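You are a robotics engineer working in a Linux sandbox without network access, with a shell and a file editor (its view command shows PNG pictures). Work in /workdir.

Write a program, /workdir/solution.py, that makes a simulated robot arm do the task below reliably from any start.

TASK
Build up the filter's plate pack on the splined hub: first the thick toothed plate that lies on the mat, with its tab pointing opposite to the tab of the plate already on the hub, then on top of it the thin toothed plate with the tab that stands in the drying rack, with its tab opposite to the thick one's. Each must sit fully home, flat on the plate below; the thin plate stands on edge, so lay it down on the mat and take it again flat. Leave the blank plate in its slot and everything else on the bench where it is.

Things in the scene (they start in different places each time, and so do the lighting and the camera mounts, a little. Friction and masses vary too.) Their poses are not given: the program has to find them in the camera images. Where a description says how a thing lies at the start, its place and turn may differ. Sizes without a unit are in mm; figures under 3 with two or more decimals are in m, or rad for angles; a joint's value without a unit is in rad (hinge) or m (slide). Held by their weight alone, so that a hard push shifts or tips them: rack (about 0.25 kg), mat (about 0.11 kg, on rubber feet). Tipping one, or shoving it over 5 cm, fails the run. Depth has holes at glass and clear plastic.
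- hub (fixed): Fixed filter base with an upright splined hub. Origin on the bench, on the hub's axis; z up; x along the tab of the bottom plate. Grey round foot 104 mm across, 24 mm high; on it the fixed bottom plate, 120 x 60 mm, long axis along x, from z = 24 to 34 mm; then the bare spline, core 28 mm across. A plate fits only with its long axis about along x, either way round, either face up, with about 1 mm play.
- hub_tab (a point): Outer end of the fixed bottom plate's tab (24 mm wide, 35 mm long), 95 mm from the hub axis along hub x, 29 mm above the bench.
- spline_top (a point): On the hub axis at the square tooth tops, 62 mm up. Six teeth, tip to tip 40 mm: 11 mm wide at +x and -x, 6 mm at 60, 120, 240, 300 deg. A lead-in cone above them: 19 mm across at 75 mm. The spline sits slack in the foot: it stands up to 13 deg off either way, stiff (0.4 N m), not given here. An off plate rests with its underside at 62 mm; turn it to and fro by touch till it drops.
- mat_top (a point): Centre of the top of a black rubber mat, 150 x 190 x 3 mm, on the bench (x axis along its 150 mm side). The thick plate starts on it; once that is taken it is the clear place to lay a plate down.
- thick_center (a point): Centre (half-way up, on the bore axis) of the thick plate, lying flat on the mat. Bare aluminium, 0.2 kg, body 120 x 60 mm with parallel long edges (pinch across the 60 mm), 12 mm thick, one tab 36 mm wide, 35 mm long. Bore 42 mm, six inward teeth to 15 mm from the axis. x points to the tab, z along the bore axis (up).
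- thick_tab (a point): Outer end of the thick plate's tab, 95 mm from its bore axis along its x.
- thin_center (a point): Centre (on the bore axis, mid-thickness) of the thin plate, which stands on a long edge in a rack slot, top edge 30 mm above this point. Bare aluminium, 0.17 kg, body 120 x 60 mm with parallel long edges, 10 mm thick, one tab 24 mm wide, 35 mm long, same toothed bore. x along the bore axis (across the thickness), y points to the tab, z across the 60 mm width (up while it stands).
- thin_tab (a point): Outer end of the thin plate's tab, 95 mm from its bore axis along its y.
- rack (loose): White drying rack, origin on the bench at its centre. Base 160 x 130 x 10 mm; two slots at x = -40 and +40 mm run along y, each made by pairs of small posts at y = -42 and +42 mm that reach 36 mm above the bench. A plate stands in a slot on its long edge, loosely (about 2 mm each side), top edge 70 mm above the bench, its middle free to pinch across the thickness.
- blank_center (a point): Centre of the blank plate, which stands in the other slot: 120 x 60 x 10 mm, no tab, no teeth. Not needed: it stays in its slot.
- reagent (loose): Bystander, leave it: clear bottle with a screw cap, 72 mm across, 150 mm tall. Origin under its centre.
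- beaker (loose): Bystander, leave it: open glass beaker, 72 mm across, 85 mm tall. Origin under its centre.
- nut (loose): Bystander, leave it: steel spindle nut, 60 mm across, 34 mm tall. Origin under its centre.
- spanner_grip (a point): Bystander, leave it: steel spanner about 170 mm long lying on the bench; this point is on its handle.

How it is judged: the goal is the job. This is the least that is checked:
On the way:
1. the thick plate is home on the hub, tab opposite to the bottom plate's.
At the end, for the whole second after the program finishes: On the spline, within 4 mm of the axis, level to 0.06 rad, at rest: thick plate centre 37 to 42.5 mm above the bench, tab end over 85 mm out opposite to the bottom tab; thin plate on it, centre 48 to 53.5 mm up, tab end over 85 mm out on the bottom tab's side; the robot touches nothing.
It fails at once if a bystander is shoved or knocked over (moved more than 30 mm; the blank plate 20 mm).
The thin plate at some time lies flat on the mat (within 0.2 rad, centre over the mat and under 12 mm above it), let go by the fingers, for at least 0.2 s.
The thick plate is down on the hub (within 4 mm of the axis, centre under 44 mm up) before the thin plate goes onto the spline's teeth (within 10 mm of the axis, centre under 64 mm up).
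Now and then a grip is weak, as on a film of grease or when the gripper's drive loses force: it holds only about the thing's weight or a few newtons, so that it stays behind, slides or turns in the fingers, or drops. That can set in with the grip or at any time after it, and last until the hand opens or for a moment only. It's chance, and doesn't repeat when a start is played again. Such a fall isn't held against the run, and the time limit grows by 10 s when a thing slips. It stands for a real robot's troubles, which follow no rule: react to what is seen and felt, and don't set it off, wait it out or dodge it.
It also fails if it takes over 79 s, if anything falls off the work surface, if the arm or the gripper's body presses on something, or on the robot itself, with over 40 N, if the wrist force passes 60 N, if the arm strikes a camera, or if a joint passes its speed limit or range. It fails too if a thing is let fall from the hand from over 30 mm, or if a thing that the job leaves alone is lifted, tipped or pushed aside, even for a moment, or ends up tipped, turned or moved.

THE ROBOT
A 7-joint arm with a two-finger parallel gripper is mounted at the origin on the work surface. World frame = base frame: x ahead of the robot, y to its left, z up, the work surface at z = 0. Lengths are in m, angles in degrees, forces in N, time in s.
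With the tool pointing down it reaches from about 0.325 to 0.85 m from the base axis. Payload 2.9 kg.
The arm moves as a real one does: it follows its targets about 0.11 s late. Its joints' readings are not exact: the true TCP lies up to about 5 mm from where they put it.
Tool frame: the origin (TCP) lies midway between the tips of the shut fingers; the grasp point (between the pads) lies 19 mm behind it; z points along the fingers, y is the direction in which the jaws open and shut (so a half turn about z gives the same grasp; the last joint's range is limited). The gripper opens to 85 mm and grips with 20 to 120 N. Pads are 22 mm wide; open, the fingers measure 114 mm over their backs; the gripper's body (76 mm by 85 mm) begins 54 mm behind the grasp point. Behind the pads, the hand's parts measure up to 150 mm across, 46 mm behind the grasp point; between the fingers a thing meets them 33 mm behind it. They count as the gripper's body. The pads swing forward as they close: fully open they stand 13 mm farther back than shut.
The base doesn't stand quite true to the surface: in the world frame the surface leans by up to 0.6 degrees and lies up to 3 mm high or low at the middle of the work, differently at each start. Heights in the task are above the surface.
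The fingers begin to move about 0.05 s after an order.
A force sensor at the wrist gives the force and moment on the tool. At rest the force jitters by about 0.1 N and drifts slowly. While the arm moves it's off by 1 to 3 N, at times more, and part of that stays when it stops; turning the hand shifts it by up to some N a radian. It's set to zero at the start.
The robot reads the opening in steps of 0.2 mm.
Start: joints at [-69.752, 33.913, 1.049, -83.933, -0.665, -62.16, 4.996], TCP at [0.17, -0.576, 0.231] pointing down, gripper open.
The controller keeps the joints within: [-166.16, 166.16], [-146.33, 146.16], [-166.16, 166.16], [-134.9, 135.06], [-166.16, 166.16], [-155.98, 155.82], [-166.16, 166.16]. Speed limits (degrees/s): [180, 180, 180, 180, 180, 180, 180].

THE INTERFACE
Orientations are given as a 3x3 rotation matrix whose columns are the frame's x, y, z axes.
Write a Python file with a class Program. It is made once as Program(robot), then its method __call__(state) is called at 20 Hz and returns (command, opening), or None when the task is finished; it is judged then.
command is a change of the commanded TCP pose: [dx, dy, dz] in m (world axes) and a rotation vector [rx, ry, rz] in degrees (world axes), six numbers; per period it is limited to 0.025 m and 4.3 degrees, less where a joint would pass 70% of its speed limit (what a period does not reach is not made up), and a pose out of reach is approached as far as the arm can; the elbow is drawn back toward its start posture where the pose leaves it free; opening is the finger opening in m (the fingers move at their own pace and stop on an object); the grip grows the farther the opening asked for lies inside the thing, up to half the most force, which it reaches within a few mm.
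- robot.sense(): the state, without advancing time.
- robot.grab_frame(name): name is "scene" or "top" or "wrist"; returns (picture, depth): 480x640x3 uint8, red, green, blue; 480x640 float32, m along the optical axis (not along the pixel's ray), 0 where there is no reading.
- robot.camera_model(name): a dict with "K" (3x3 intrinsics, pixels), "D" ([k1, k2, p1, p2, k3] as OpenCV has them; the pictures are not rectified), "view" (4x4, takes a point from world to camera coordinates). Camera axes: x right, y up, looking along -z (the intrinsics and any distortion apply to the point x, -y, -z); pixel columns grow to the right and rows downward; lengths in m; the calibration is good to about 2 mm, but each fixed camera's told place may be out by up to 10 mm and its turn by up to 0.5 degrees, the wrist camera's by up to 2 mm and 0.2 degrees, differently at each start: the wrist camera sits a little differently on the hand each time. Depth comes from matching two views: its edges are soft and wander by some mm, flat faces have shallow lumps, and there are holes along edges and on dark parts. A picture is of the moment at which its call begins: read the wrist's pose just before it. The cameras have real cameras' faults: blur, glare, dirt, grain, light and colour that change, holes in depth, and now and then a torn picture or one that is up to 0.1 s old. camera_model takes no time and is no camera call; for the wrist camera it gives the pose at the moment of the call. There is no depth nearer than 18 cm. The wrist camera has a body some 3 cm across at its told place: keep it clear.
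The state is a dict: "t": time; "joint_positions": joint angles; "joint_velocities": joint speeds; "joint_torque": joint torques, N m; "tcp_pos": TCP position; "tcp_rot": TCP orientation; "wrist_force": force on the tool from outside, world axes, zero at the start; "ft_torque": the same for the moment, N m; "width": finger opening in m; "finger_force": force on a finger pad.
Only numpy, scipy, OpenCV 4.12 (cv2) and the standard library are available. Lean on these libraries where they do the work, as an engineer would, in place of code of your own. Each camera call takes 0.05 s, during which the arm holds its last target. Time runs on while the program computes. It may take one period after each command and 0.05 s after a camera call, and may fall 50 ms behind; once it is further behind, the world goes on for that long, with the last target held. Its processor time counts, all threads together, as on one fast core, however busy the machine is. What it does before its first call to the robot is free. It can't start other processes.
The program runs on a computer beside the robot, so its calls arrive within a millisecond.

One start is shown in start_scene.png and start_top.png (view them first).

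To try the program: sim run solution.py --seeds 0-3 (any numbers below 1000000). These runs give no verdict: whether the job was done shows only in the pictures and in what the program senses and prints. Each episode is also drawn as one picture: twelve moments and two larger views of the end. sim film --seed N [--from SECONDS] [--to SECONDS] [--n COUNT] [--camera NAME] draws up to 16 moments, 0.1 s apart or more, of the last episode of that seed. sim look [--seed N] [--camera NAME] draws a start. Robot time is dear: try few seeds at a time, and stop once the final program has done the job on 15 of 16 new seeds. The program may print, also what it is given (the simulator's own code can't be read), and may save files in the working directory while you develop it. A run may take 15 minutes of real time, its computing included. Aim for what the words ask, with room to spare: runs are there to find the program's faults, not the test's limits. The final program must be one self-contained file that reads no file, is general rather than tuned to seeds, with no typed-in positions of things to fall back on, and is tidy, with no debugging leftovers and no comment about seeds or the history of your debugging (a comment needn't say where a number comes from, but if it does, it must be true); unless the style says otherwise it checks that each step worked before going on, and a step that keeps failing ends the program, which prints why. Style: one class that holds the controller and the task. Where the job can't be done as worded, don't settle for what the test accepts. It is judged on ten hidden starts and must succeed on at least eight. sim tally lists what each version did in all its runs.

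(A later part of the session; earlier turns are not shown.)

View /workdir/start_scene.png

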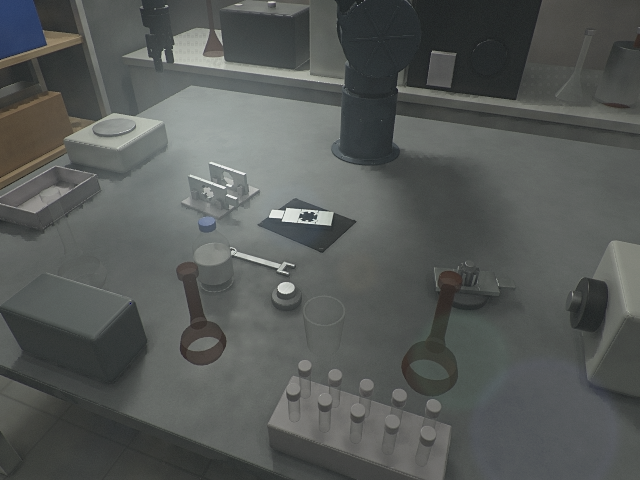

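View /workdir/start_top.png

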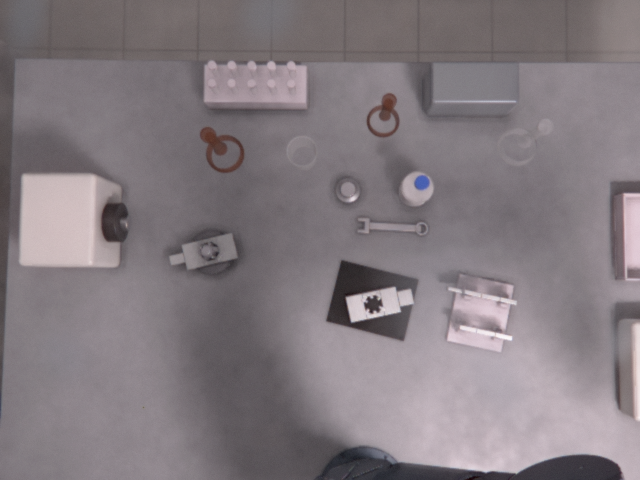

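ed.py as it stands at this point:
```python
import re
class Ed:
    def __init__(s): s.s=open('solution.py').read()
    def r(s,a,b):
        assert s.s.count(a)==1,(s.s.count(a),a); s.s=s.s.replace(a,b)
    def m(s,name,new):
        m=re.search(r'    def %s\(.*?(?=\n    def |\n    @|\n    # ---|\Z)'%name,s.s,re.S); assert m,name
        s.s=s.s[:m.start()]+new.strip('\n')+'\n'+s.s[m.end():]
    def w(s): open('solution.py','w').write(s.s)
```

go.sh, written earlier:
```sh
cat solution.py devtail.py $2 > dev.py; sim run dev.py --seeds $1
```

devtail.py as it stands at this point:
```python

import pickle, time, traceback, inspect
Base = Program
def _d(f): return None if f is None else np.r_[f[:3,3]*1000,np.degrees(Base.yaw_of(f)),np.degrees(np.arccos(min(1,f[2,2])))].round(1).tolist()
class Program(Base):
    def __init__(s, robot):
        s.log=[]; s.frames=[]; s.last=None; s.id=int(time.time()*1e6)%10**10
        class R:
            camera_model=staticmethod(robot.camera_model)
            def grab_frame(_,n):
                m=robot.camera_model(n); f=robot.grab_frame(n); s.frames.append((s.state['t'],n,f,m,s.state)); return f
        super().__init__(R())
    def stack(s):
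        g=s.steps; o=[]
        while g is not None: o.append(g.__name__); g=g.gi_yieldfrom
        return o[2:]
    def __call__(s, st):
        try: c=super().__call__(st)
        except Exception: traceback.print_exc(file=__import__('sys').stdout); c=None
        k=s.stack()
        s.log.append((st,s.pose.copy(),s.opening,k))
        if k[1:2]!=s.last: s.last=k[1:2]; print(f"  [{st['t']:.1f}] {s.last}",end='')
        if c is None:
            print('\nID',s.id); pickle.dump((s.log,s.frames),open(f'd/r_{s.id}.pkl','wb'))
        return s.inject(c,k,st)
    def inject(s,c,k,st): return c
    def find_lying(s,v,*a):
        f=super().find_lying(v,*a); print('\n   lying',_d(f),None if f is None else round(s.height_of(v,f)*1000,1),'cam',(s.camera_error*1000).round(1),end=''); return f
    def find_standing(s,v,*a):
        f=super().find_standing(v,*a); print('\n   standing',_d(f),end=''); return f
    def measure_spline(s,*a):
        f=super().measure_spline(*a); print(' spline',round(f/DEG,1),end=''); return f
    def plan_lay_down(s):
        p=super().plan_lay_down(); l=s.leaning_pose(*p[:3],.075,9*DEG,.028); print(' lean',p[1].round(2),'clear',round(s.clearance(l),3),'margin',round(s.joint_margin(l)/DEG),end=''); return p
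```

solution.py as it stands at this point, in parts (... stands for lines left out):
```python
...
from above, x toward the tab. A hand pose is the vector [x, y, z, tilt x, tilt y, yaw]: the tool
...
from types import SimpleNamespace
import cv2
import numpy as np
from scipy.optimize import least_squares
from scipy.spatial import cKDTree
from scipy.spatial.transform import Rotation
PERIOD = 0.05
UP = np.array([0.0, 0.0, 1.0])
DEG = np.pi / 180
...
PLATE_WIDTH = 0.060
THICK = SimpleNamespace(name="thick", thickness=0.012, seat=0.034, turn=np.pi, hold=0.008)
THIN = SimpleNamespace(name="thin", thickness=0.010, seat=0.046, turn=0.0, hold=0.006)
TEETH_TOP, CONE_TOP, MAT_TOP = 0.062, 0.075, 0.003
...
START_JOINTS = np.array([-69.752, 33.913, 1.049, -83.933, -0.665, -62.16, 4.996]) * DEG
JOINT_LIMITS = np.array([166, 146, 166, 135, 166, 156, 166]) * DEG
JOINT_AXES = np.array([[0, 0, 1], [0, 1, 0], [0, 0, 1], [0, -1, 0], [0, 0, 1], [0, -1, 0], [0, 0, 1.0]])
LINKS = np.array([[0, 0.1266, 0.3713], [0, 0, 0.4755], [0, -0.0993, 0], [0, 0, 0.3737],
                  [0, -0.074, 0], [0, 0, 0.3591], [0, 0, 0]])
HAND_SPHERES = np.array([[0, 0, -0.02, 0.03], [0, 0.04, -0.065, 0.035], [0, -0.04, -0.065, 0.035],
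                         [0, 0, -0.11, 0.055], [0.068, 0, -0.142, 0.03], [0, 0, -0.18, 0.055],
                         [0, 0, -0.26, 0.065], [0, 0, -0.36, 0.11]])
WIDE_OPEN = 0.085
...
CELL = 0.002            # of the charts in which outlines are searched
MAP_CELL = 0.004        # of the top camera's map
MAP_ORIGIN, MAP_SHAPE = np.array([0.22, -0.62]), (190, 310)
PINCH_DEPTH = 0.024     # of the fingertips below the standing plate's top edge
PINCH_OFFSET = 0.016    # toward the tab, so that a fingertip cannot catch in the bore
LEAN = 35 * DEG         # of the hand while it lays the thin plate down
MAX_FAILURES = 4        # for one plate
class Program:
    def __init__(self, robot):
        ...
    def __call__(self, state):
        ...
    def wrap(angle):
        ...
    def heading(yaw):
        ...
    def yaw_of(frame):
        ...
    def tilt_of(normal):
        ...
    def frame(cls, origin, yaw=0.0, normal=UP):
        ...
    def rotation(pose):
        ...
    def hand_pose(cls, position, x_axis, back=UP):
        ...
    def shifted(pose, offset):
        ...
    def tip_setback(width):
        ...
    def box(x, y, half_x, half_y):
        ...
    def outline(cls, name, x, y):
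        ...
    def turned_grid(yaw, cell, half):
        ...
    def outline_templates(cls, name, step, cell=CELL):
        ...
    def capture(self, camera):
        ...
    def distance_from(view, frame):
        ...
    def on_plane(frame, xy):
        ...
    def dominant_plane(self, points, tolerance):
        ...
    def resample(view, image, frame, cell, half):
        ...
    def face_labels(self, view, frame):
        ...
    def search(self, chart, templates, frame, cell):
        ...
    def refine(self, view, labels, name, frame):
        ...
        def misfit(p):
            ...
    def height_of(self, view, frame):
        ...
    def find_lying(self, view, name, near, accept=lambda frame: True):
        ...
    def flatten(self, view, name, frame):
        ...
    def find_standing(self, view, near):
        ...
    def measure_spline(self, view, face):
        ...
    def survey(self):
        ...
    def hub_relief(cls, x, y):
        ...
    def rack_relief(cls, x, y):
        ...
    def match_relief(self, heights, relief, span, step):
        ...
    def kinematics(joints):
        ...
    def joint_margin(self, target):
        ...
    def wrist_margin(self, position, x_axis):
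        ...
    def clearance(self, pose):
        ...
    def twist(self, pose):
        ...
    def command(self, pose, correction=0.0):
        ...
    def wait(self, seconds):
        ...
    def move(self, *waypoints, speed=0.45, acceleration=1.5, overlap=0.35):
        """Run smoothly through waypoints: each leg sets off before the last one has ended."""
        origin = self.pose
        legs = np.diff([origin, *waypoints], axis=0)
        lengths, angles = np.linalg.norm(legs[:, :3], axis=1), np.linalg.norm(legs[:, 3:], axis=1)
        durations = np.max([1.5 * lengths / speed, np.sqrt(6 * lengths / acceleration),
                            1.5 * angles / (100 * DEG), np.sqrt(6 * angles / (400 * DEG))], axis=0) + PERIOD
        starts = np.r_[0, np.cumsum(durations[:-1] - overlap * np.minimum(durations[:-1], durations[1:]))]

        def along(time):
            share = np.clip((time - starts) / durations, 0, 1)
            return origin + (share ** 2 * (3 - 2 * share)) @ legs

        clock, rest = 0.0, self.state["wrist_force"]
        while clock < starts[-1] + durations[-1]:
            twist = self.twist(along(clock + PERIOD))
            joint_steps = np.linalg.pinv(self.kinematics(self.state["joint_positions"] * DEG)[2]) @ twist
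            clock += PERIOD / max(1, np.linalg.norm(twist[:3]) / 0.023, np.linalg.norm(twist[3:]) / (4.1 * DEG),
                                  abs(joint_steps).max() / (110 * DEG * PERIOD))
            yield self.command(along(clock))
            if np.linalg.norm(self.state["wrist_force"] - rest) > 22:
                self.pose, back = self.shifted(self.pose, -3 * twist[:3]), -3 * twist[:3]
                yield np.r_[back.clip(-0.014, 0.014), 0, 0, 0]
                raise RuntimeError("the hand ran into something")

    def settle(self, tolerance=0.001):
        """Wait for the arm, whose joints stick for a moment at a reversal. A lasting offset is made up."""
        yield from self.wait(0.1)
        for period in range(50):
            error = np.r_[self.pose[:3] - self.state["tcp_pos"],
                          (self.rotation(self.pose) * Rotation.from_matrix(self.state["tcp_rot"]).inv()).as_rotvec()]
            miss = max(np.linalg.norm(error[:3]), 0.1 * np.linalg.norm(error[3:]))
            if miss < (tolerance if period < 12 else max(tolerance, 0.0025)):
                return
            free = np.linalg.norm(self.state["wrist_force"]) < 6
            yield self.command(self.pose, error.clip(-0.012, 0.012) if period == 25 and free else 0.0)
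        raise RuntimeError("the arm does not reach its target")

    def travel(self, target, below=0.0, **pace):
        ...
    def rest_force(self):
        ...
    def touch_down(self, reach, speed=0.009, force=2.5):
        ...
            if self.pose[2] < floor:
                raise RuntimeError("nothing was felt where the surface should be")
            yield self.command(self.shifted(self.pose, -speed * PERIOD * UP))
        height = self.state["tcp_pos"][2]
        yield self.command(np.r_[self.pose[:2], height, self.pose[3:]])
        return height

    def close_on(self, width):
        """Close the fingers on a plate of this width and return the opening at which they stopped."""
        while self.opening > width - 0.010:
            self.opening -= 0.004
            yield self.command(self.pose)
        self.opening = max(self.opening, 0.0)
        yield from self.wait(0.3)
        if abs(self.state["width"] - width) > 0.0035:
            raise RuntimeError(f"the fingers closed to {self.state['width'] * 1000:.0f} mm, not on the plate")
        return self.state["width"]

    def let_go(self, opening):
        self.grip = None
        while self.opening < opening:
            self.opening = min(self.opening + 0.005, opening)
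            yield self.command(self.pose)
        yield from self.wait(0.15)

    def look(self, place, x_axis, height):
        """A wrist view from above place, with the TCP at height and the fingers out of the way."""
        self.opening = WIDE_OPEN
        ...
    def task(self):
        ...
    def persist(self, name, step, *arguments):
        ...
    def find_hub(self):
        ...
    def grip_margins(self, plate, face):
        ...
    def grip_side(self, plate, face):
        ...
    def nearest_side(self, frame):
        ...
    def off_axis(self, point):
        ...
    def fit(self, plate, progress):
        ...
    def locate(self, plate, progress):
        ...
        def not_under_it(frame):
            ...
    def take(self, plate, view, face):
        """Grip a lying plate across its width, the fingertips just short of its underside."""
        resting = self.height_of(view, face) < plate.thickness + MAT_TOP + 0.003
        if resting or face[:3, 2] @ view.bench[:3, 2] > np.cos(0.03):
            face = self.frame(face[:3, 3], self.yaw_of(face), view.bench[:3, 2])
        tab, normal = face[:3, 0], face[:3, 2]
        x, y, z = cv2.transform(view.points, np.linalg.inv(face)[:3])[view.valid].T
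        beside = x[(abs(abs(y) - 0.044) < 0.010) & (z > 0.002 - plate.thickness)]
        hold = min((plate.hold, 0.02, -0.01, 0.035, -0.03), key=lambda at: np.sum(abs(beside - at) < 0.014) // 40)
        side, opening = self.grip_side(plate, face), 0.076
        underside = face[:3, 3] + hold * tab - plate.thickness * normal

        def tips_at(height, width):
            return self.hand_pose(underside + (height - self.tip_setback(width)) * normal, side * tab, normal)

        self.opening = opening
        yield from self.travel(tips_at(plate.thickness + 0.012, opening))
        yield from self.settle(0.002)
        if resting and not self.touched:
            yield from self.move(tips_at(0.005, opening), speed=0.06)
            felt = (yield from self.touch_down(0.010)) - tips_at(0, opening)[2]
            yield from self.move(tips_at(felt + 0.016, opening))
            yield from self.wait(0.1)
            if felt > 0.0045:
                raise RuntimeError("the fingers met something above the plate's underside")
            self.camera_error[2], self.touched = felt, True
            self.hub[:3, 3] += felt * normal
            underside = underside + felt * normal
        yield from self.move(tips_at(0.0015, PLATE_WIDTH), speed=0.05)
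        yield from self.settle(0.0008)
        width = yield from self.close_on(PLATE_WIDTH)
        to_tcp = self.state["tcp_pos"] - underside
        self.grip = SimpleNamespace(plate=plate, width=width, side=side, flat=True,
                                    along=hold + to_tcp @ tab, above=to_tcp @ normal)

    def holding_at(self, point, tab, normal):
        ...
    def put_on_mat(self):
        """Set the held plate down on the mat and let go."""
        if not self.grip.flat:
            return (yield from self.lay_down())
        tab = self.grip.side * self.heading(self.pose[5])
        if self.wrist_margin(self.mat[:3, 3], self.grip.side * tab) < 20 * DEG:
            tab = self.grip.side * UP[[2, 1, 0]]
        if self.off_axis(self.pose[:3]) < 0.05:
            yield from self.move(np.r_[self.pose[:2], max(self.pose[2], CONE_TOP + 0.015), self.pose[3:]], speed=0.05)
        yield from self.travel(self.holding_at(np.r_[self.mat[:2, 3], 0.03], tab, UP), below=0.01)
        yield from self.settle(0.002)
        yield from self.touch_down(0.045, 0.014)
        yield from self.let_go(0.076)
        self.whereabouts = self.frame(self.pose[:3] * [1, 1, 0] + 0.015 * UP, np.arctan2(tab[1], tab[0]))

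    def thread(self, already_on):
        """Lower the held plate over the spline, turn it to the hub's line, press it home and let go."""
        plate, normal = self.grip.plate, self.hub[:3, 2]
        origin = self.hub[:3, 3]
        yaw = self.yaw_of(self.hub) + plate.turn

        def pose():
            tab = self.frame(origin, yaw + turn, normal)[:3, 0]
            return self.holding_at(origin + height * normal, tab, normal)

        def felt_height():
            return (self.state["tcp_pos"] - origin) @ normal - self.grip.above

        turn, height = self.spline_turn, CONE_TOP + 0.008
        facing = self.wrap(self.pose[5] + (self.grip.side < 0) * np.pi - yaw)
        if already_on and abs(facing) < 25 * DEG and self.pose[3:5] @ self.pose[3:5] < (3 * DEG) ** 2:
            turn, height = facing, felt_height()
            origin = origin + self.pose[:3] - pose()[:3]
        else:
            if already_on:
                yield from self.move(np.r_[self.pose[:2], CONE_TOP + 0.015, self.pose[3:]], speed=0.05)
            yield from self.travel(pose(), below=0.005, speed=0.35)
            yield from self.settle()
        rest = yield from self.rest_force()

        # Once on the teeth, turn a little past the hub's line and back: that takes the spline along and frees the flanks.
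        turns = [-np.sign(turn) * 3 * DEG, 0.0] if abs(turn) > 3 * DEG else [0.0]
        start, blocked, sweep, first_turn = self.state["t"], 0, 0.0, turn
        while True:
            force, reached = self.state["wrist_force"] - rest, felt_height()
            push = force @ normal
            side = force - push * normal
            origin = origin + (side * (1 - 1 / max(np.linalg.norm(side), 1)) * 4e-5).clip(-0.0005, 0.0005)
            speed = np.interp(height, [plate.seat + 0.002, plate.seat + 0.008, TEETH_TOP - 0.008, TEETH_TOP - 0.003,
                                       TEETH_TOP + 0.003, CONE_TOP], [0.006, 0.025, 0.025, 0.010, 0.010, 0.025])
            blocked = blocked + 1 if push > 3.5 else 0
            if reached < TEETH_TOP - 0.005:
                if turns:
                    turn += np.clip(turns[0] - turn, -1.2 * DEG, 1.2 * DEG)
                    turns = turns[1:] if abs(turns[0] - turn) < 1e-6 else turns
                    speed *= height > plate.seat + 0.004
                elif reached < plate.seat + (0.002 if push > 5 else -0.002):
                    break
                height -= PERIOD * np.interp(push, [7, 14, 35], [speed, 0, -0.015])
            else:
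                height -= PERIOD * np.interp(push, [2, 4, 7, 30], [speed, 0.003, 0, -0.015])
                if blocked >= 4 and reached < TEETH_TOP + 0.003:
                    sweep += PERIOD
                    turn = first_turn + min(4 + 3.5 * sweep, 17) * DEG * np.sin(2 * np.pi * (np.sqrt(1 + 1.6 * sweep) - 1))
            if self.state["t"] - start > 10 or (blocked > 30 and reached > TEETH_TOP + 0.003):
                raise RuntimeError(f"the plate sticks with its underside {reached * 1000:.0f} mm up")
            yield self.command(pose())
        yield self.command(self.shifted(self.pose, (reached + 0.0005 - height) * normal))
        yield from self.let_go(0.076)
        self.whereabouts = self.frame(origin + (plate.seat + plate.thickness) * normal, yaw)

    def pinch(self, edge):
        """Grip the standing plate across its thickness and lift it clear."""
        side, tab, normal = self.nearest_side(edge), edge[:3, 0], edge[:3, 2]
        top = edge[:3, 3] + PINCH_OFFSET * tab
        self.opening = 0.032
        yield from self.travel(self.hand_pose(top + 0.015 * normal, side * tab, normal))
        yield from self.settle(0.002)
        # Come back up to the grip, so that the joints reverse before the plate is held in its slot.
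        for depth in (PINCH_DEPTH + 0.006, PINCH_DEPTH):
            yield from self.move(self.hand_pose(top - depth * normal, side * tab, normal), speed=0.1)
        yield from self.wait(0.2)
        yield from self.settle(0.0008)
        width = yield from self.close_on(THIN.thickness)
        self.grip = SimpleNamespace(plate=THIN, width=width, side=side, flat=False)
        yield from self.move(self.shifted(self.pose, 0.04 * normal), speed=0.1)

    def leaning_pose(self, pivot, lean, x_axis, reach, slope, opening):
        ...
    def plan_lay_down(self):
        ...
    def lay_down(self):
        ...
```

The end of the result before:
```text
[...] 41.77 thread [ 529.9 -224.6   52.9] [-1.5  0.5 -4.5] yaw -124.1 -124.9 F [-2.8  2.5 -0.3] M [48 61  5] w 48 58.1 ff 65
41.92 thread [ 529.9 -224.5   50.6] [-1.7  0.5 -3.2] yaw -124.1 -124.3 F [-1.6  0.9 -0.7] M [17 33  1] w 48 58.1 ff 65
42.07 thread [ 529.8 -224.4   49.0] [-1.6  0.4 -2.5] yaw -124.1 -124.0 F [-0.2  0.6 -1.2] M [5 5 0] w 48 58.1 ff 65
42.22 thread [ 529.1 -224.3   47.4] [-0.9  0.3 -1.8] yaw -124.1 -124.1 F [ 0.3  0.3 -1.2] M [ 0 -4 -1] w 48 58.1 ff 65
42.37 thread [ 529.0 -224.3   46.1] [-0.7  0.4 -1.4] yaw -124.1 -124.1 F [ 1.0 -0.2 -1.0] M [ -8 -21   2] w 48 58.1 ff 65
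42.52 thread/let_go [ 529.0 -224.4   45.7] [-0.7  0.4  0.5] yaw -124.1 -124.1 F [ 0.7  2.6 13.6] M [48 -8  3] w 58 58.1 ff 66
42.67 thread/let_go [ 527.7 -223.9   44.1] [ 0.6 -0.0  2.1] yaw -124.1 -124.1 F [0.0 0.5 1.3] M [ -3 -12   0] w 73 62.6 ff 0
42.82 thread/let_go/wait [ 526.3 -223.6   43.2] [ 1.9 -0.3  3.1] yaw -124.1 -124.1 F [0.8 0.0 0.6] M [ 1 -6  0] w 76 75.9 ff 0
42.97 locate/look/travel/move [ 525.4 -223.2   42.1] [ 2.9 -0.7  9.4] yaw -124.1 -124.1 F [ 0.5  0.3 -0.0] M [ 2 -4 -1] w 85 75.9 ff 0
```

```bash
cd /workdir; python3 - <<'E'
from ed import Ed
e=Ed()
e.r('''clock, rest = 0.0, self.state["wrist_force"]''','''clock, limit = 0.0, max(22, np.linalg.norm(self.state["wrist_force"]) + 10)''')
e.r('''            if np.linalg.norm(self.state["wrist_force"] - rest) > 22:
                self.pose, back = self.shifted(self.pose, -3 * twist[:3]), -3 * twist[:3]
                yield np.r_[back.clip(-0.014, 0.014), 0, 0, 0]
''','''            if np.linalg.norm(self.state["wrist_force"]) > limit:
                for _ in range(3):
                    yield self.command(self.shifted(self.pose, -twist[:3]))
''')
e.r('''        for period in range(50):''','''        for period in range(60):''')
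e.r("if period == 25 and free","if period in (22, 40) and free")
e.m('close_on','''
    def close_on(self, width):
        """Close the fingers on a plate of this width. Returns the opening and the TCP at which they met it."""
        while self.opening > width - 0.010:
            self.opening = max(self.opening - 0.004, 0.0)
            yield self.command(self.pose)
        position = self.state["tcp_pos"]
        # The pads swing forward as they squeeze: give way to that.
        yield self.command(self.shifted(self.pose, 0.003 * UP))
        yield from self.wait(0.25)
        if abs(self.state["width"] - width) > 0.004:
            raise RuntimeError(f"the fingers closed to {self.state['width'] * 1000:.0f} mm, not on the plate")
        if self.state["finger_force"] < 45:
            raise RuntimeError("the grip is weak")
        return self.state["width"], position
''')
e.r("width = yield from self.close_on(PLATE_WIDTH)","width, position = yield from self.close_on(PLATE_WIDTH)")
e.r('''to_tcp = self.state["tcp_pos"] - underside''','''to_tcp = position - underside''')
e.r("width = yield from self.close_on(THIN","width, _ = yield from self.close_on(THIN")
e.r('''                elif reached < plate.seat + (0.002 if push > 5 else -0.002):
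''','''                elif reached < plate.seat + (0.002 if push > 5 else -0.002) or jammed > 10:
''')
e.r('''            blocked = blocked + 1 if push > 3.5 else 0
''','''            blocked = blocked + 1 if push > 3.5 else 0
            jammed = jammed + 1 if push > 11 else 0
''')
e.r('''start, blocked, sweep, first_turn = self.state["t"], 0, 0.0, turn''','''start, blocked, jammed, sweep, first_turn = self.state["t"], 0, 0, 0.0, turn''')
e.r("if blocked >= 4 and reached < TEETH_TOP + 0.003:","if blocked >= 4 and reached < TEETH_TOP + 0.009:")
e.r("(blocked > 30 and reached > TEETH_TOP + 0.003)","(blocked > 20 and reached > TEETH_TOP + 0.009)")
e.r("np.r_[self.mat[:2, 3], 0.03], tab, UP), below=0.01)","np.r_[self.mat[:2, 3], 0.04], tab, UP), below=0.01)")
e.r("self.touch_down(0.045, 0.014)","self.touch_down(0.055, 0.02)")
e.w()
s=open('devtail.py').read()
s=s.replace("if c is None:\n","""weak=s.grip is not None and st['finger_force']<45
        if weak!=getattr(s,'weak',False): s.weak=weak; print(f" <<{'WEAK' if weak else 'ok'} {st['t']:.2f} {st['finger_force']:.0f} z{st['tcp_pos'][2]*1000:.0f}>>",end='')
        if c is None or (st['t']>78 and not hasattr(s,'saved')):
            s.saved=1
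""")
open('devtail.py','w').write(s)
E
sh go.sh 6-13 | grep -v drawn; sim tally | tail -2
```

```text
seed 6: ran (47.06 s, 0.86 s of it while the program computed)
  peaks (forces smoothed over 0.04 s; joint_speed as a share of its limit): {'wrist_N': 18.95, 'joint_speed': 0.49}
  printed:
      [0.0] ['look']
       lying [628.4, -247.5, 34.6, 79.4, 0.6] 34.0 cam [0. 0. 0.]
       lying [631.1, -247.5, 35.1, 79.5, 0.5] 34.0 cam [0. 0. 0.] spline -6.1  [5.1] ['locate']
       lying [463.4, 6.1, 18.8, -122.3, 0.5] 15.4 cam [-1.6 -1.1  0. ]  [7.6] ['take']  [12.0] ['thread']  [18.3] ['locate']
       lying [629.5, -248.5, 46.2, -101.1, 0.5] 46.0 cam [-1.6 -1.1 -0.6] spline -4.5
       standing [551.9, 302.8, 71.9, 108.5, 0.5]  [22.6] ['pinch'] lean [0.97 0.26 0.  ] clear 0.053 margin 50  [26.8] ['lay_down']  [33.8] ['locate']
       lying [444.2, -31.6, 16.2, 105.8, 0.5] 13.4 cam [-1.6 -1.1 -0.6]  [35.0] ['take']  [37.9] ['thread'] <<WEAK 40.20 45 z109>> <<ok 43.80 45 z43>>  [44.2] ['locate']
       lying [629.7, -248.8, 56.2, 79.0, 0.5] 56.0 cam [-1.6 -1.1 -0.6] spline -4.3Both plates are home.
      [45.6] []
    ID 315367410
seed 7: ran (45.83 s, 0.88 s of it while the program computed)
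  peaks (forces smoothed over 0.04 s; joint_speed as a share of its limit): {'wrist_N': 13.5, 'joint_speed': 0.55}
  printed:
      [0.0] ['look']
       lying [551.9, 237.0, 35.3, 67.5, 0.4] 34.0 cam [0. 0. 0.]
       lying [550.3, 233.5, 35.1, 67.8, 0.2] 33.9 cam [0. 0. 0.] spline 1.0  [6.3] ['locate']
       lying [562.4, -34.4, 14.4, -29.8, 0.5] 15.4 cam [-1.8 -2.   0. ]  [8.3] ['take']  [12.7] ['thread']  [19.3] ['locate']
       lying [553.2, 233.5, 48.0, -111.9, 0.1] 45.9 cam [-1.8 -2.   0.5] spline 0.9
       standing [524.8, -264.8, 67.7, 110.3, 0.4]  [23.0] ['pinch'] lean [0.87 0.5  0.  ] clear 0.048 margin 39  [27.0] ['lay_down'] <<WEAK 27.11 28 z88>> <<ok 27.21 65 z91>>  [33.4] ['locate']
       lying [567.4, -51.4, 13.1, 119.3, 0.3] 13.3 cam [-1.8 -2.   0.5]  [34.6] ['take']  [37.4] ['thread']  [43.1] ['locate']
       lying [553.3, 233.8, 58.0, 67.9, 0.2] 55.9 cam [-1.8 -2.   0.5] spline 0.7Both plates are home.
      [44.4] []
    ID 315463553
seed 8: ran (51.0 s, 1.05 s of it while the program computed)
  peaks (forces smoothed over 0.04 s; joint_speed as a share of its limit): {'wrist_N': 38.85, 'joint_speed': 0.62}
  printed:
      [0.0] ['look']
       lying [423.3, -348.1, 33.1, 112.4, 0.5] 34.0 cam [0. 0. 0.]
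       lying [426.5, -346.7, 33.7, 112.5, 0.6] 34.0 cam [0. 0. 0.] spline -4.6  [4.9] ['locate']
       lying [526.7, 14.1, 14.6, -130.3, 0.3] 15.4 cam [-1.6 -1.9  0. ]  [6.8] ['take']9.3 s, fitting the thick plate: the hand ran into something
      [9.3] []  [9.3] ['locate']
       lying [527.0, 14.0, 14.2, -130.6, 0.5] 15.3 cam [-1.6 -1.9  0. ]  [11.4] ['take']  [16.3] ['thread']  [22.9] ['locate']
       lying [425.1, -348.3, 46.2, -67.7, 0.4] 46.1 cam [-1.6 -1.9  0.7] spline -4.7
       standing [457.0, 275.6, 69.5, 110.2, 0.4]  [27.1] ['pinch'] lean [0.97 0.26 0.  ] clear 0.039 margin 37  [31.6] ['lay_down']  [38.5] ['locate']
       lying [508.9, -28.5, 13.1, 105.6, 0.5] 13.3 cam [-1.6 -1.9  0.7]  [39.7] ['take']  [42.4] ['thread']  [48.1] ['locate']
       lying [425.6, -348.8, 56.2, 112.9, 0.3] 56.0 cam [-1.6 -1.9  0.7] spline -4.7Both plates are home.
      [49.4] []
    ID 315747378
seed 9: ran (47.84 s, 0.94 s of it while the program computed)
  peaks (forces smoothed over 0.04 s; joint_speed as a share of its limit): {'wrist_N': 22.88, 'joint_speed': 0.52}
  printed:
      [0.0] ['look']
       lying [462.5, 418.7, 31.3, 111.5, 0.5] 34.0 cam [0. 0. 0.]
       lying [464.3, 419.9, 31.8, 111.7, 0.6] 34.0 cam [0. 0. 0.] spline -7.5  [6.2] ['locate']
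       lying [513.4, 52.7, 14.6, -108.1, 0.7] 15.3 cam [-1.3 -0.9  0. ]  [8.1] ['take']  [12.4] ['thread']  [18.8] ['locate']
       lying [463.6, 418.5, 43.7, -68.8, 0.5] 46.0 cam [-1.3 -0.9  0.2] spline -5.0
       standing [481.1, -349.2, 70.7, 75.1, 0.6]  [23.3] ['pinch'] lean [ 0.97 -0.26  0.  ] clear 0.041 margin 45  [27.1] ['lay_down']  [34.5] ['locate']
       lying [507.8, 23.6, 12.7, 74.9, 0.6] 13.3 cam [-1.3 -0.9  0.2]  [35.7] ['take']  [38.5] ['thread']  [45.0] ['locate']
       lying [464.0, 418.6, 53.7, 111.9, 0.6] 55.9 cam [-1.3 -0.9  0.2] spline -4.7Both plates are home.
      [46.3] []
    ID 315582000
seed 10: ran (46.63 s, 0.83 s of it while the program computed)
  peaks (forces smoothed over 0.04 s; joint_speed as a share of its limit): {'wrist_N': 17.84, 'joint_speed': 0.46}
  printed:
      [0.0] ['look']
       lying [554.2, -237.1, 31.9, 61.2, 0.6] 34.0 cam [0. 0. 0.]
       lying [551.4, -241.7, 31.7, 61.7, 0.7] 34.0 cam [0. 0. 0.] spline -2.7  [4.9] ['locate']
       lying [523.4, 61.4, 14.7, 106.4, 0.6] 15.4 cam [-2.6 -2.8  0. ]  [6.8] ['take']  [10.8] ['thread']  [19.1] ['locate']
       lying [555.0, -241.0, 46.0, -118.2, 0.4] 45.9 cam [-2.6 -2.8  1.9] spline -3.7
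       standing [465.6, 376.6, 72.8, 130.8, 0.5]  [23.2] ['pinch'] lean [ 0.87 -0.5   0.  ] clear 0.047 margin 43  [27.4] ['lay_down']  [34.1] ['locate']
       lying [505.4, 73.8, 15.1, 59.8, 0.4] 13.4 cam [-2.6 -2.8  1.9]  [35.3] ['take']  [38.3] ['thread']  [43.9] ['locate']
       lying [554.9, -241.2, 55.9, 61.5, 0.4] 55.9 cam [-2.6 -2.8  1.9] spline -3.6Both plates are home.
      [45.2] []
    ID 358090693
seed 11: ran (46.48 s, 0.83 s of it while the program computed)
  peaks (forces smoothed over 0.04 s; joint_speed as a share of its limit): {'wrist_N': 19.22, 'joint_speed': 0.51}
  printed:
      [0.0] ['look']
       lying [389.4, -415.1, 28.8, 51.6, 0.3] 34.1 cam [0. 0. 0.]
       lying [393.8, -416.1, 29.3, 51.7, 0.2] 34.1 cam [0. 0. 0.] spline -11.7  [4.3] ['locate']
       lying [447.9, -110.0, 10.0, -98.9, 0.3] 15.5 cam [-3. -1.  0.]  [6.0] ['take']  [10.4] ['thread']  [16.3] ['locate']
       lying [391.1, -416.1, 43.5, -130.6, 0.1] 46.1 cam [-3.  -1.   2.6] spline -4.0
       standing [423.3, 403.4, 64.4, 88.6, 0.4]  [21.8] ['pinch'] lean [ 0.87 -0.5   0.  ] clear 0.042 margin 32  [25.9] ['lay_down']  [34.0] ['locate']
       lying [443.0, -115.2, 10.4, 60.1, 0.6] 13.4 cam [-3.  -1.   2.6]  [35.2] ['take']  [37.9] ['thread']  [43.6] ['locate']
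       lying [391.6, -418.1, 53.4, 51.4, 0.6] 56.2 cam [-3.  -1.   2.6] spline -4.3Both plates are home.
      [45.0] []
    ID 361108634
seed 12: ran (46.98 s, 0.82 s of it while the program computed)
  peaks (forces smoothed over 0.04 s; joint_speed as a share of its limit): {'wrist_N': 13.27, 'joint_speed': 0.46}
  printed:
      [0.0] ['look']
       lying [466.4, 382.8, 32.6, 63.8, 0.5] 34.0 cam [0. 0. 0.]
       lying [464.3, 381.0, 32.4, 64.1, 0.5] 33.9 cam [0. 0. 0.] spline 4.8  [6.2] ['locate']
       lying [570.8, 83.2, 16.1, -108.2, 0.5] 15.4 cam [-0.9 -1.8  0. ]  [8.0] ['take']  [12.3] ['thread']  [18.1] ['locate']
       lying [466.7, 380.9, 44.4, -115.9, 0.6] 45.9 cam [-0.9 -1.8 -0.4] spline 4.1
       standing [368.0, -297.8, 71.6, 80.9, 0.4]  [22.4] ['pinch'] lean [-0.26  0.97  0.  ] clear 0.067 margin 20  [26.7] ['lay_down']  [34.1] ['locate']
       lying [572.4, 81.2, 14.0, 15.3, 0.3] 13.4 cam [-0.9 -1.8 -0.4]  [35.3] ['take']  [37.8] ['thread']  [44.2] ['locate']
       lying [466.8, 380.9, 54.4, 64.4, 0.5] 55.9 cam [-0.9 -1.8 -0.4] spline 4.4Both plates are home.
      [45.5] []
    ID 362061293
seed 13: ran (53.83 s, 0.93 s of it while the program computed)
  peaks (forces smoothed over 0.04 s; joint_speed as a share of its limit): {'wrist_N': 15.3, 'joint_speed': 0.5}
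  printed:
      [0.0] ['look']
       lying [413.5, 393.9, 35.6, 70.2, 0.5] 34.0 cam [0. 0. 0.]
       lying [414.1, 392.2, 35.5, 70.5, 0.4] 34.0 cam [0. 0. 0.] spline 6.2  [6.2] ['locate']
       lying [520.1, -113.8, 15.1, -112.8, 0.4] 15.3 cam [-1.3 -0.1  0. ]  [8.5] ['take']12.8 s, fitting the thick plate: the grip is weak
      [12.8] []  [12.9] ['locate']
       lying [522.0, -114.7, 15.1, -112.6, 0.5] 15.3 cam [-1.3 -0.1 -0.3]  [15.1] ['take']  [18.4] ['thread']  [25.6] ['locate']
       lying [414.9, 393.4, 47.5, -109.4, 0.3] 45.9 cam [-1.3 -0.1 -0.3] spline 4.4
       standing [592.5, -307.5, 68.0, 50.3, 0.4]  [30.1] ['pinch'] lean [ 0.71 -0.71  0.  ] clear 0.041 margin 57  [33.9] ['lay_down']  [40.6] ['locate']
       lying [498.2, -116.7, 13.1, 44.7, 0.4] 13.3 cam [-1.3 -0.1 -0.3]  [41.8] ['take']  [44.5] ['thread']  [51.1] ['locate']
       lying [414.9, 392.9, 57.4, 70.5, 0.4] 55.8 cam [-1.3 -0.1 -0.3] spline 4.3Both plates are home.
      [52.4] []
    ID 367004562
8 run
version 7, dev.py: 8 runs, on seeds 6-13; peak wrist force 39 N, highest fall 0 mm, largest shift of a thing to be left alone 2 mm
The program as it stands hasn't run.
```

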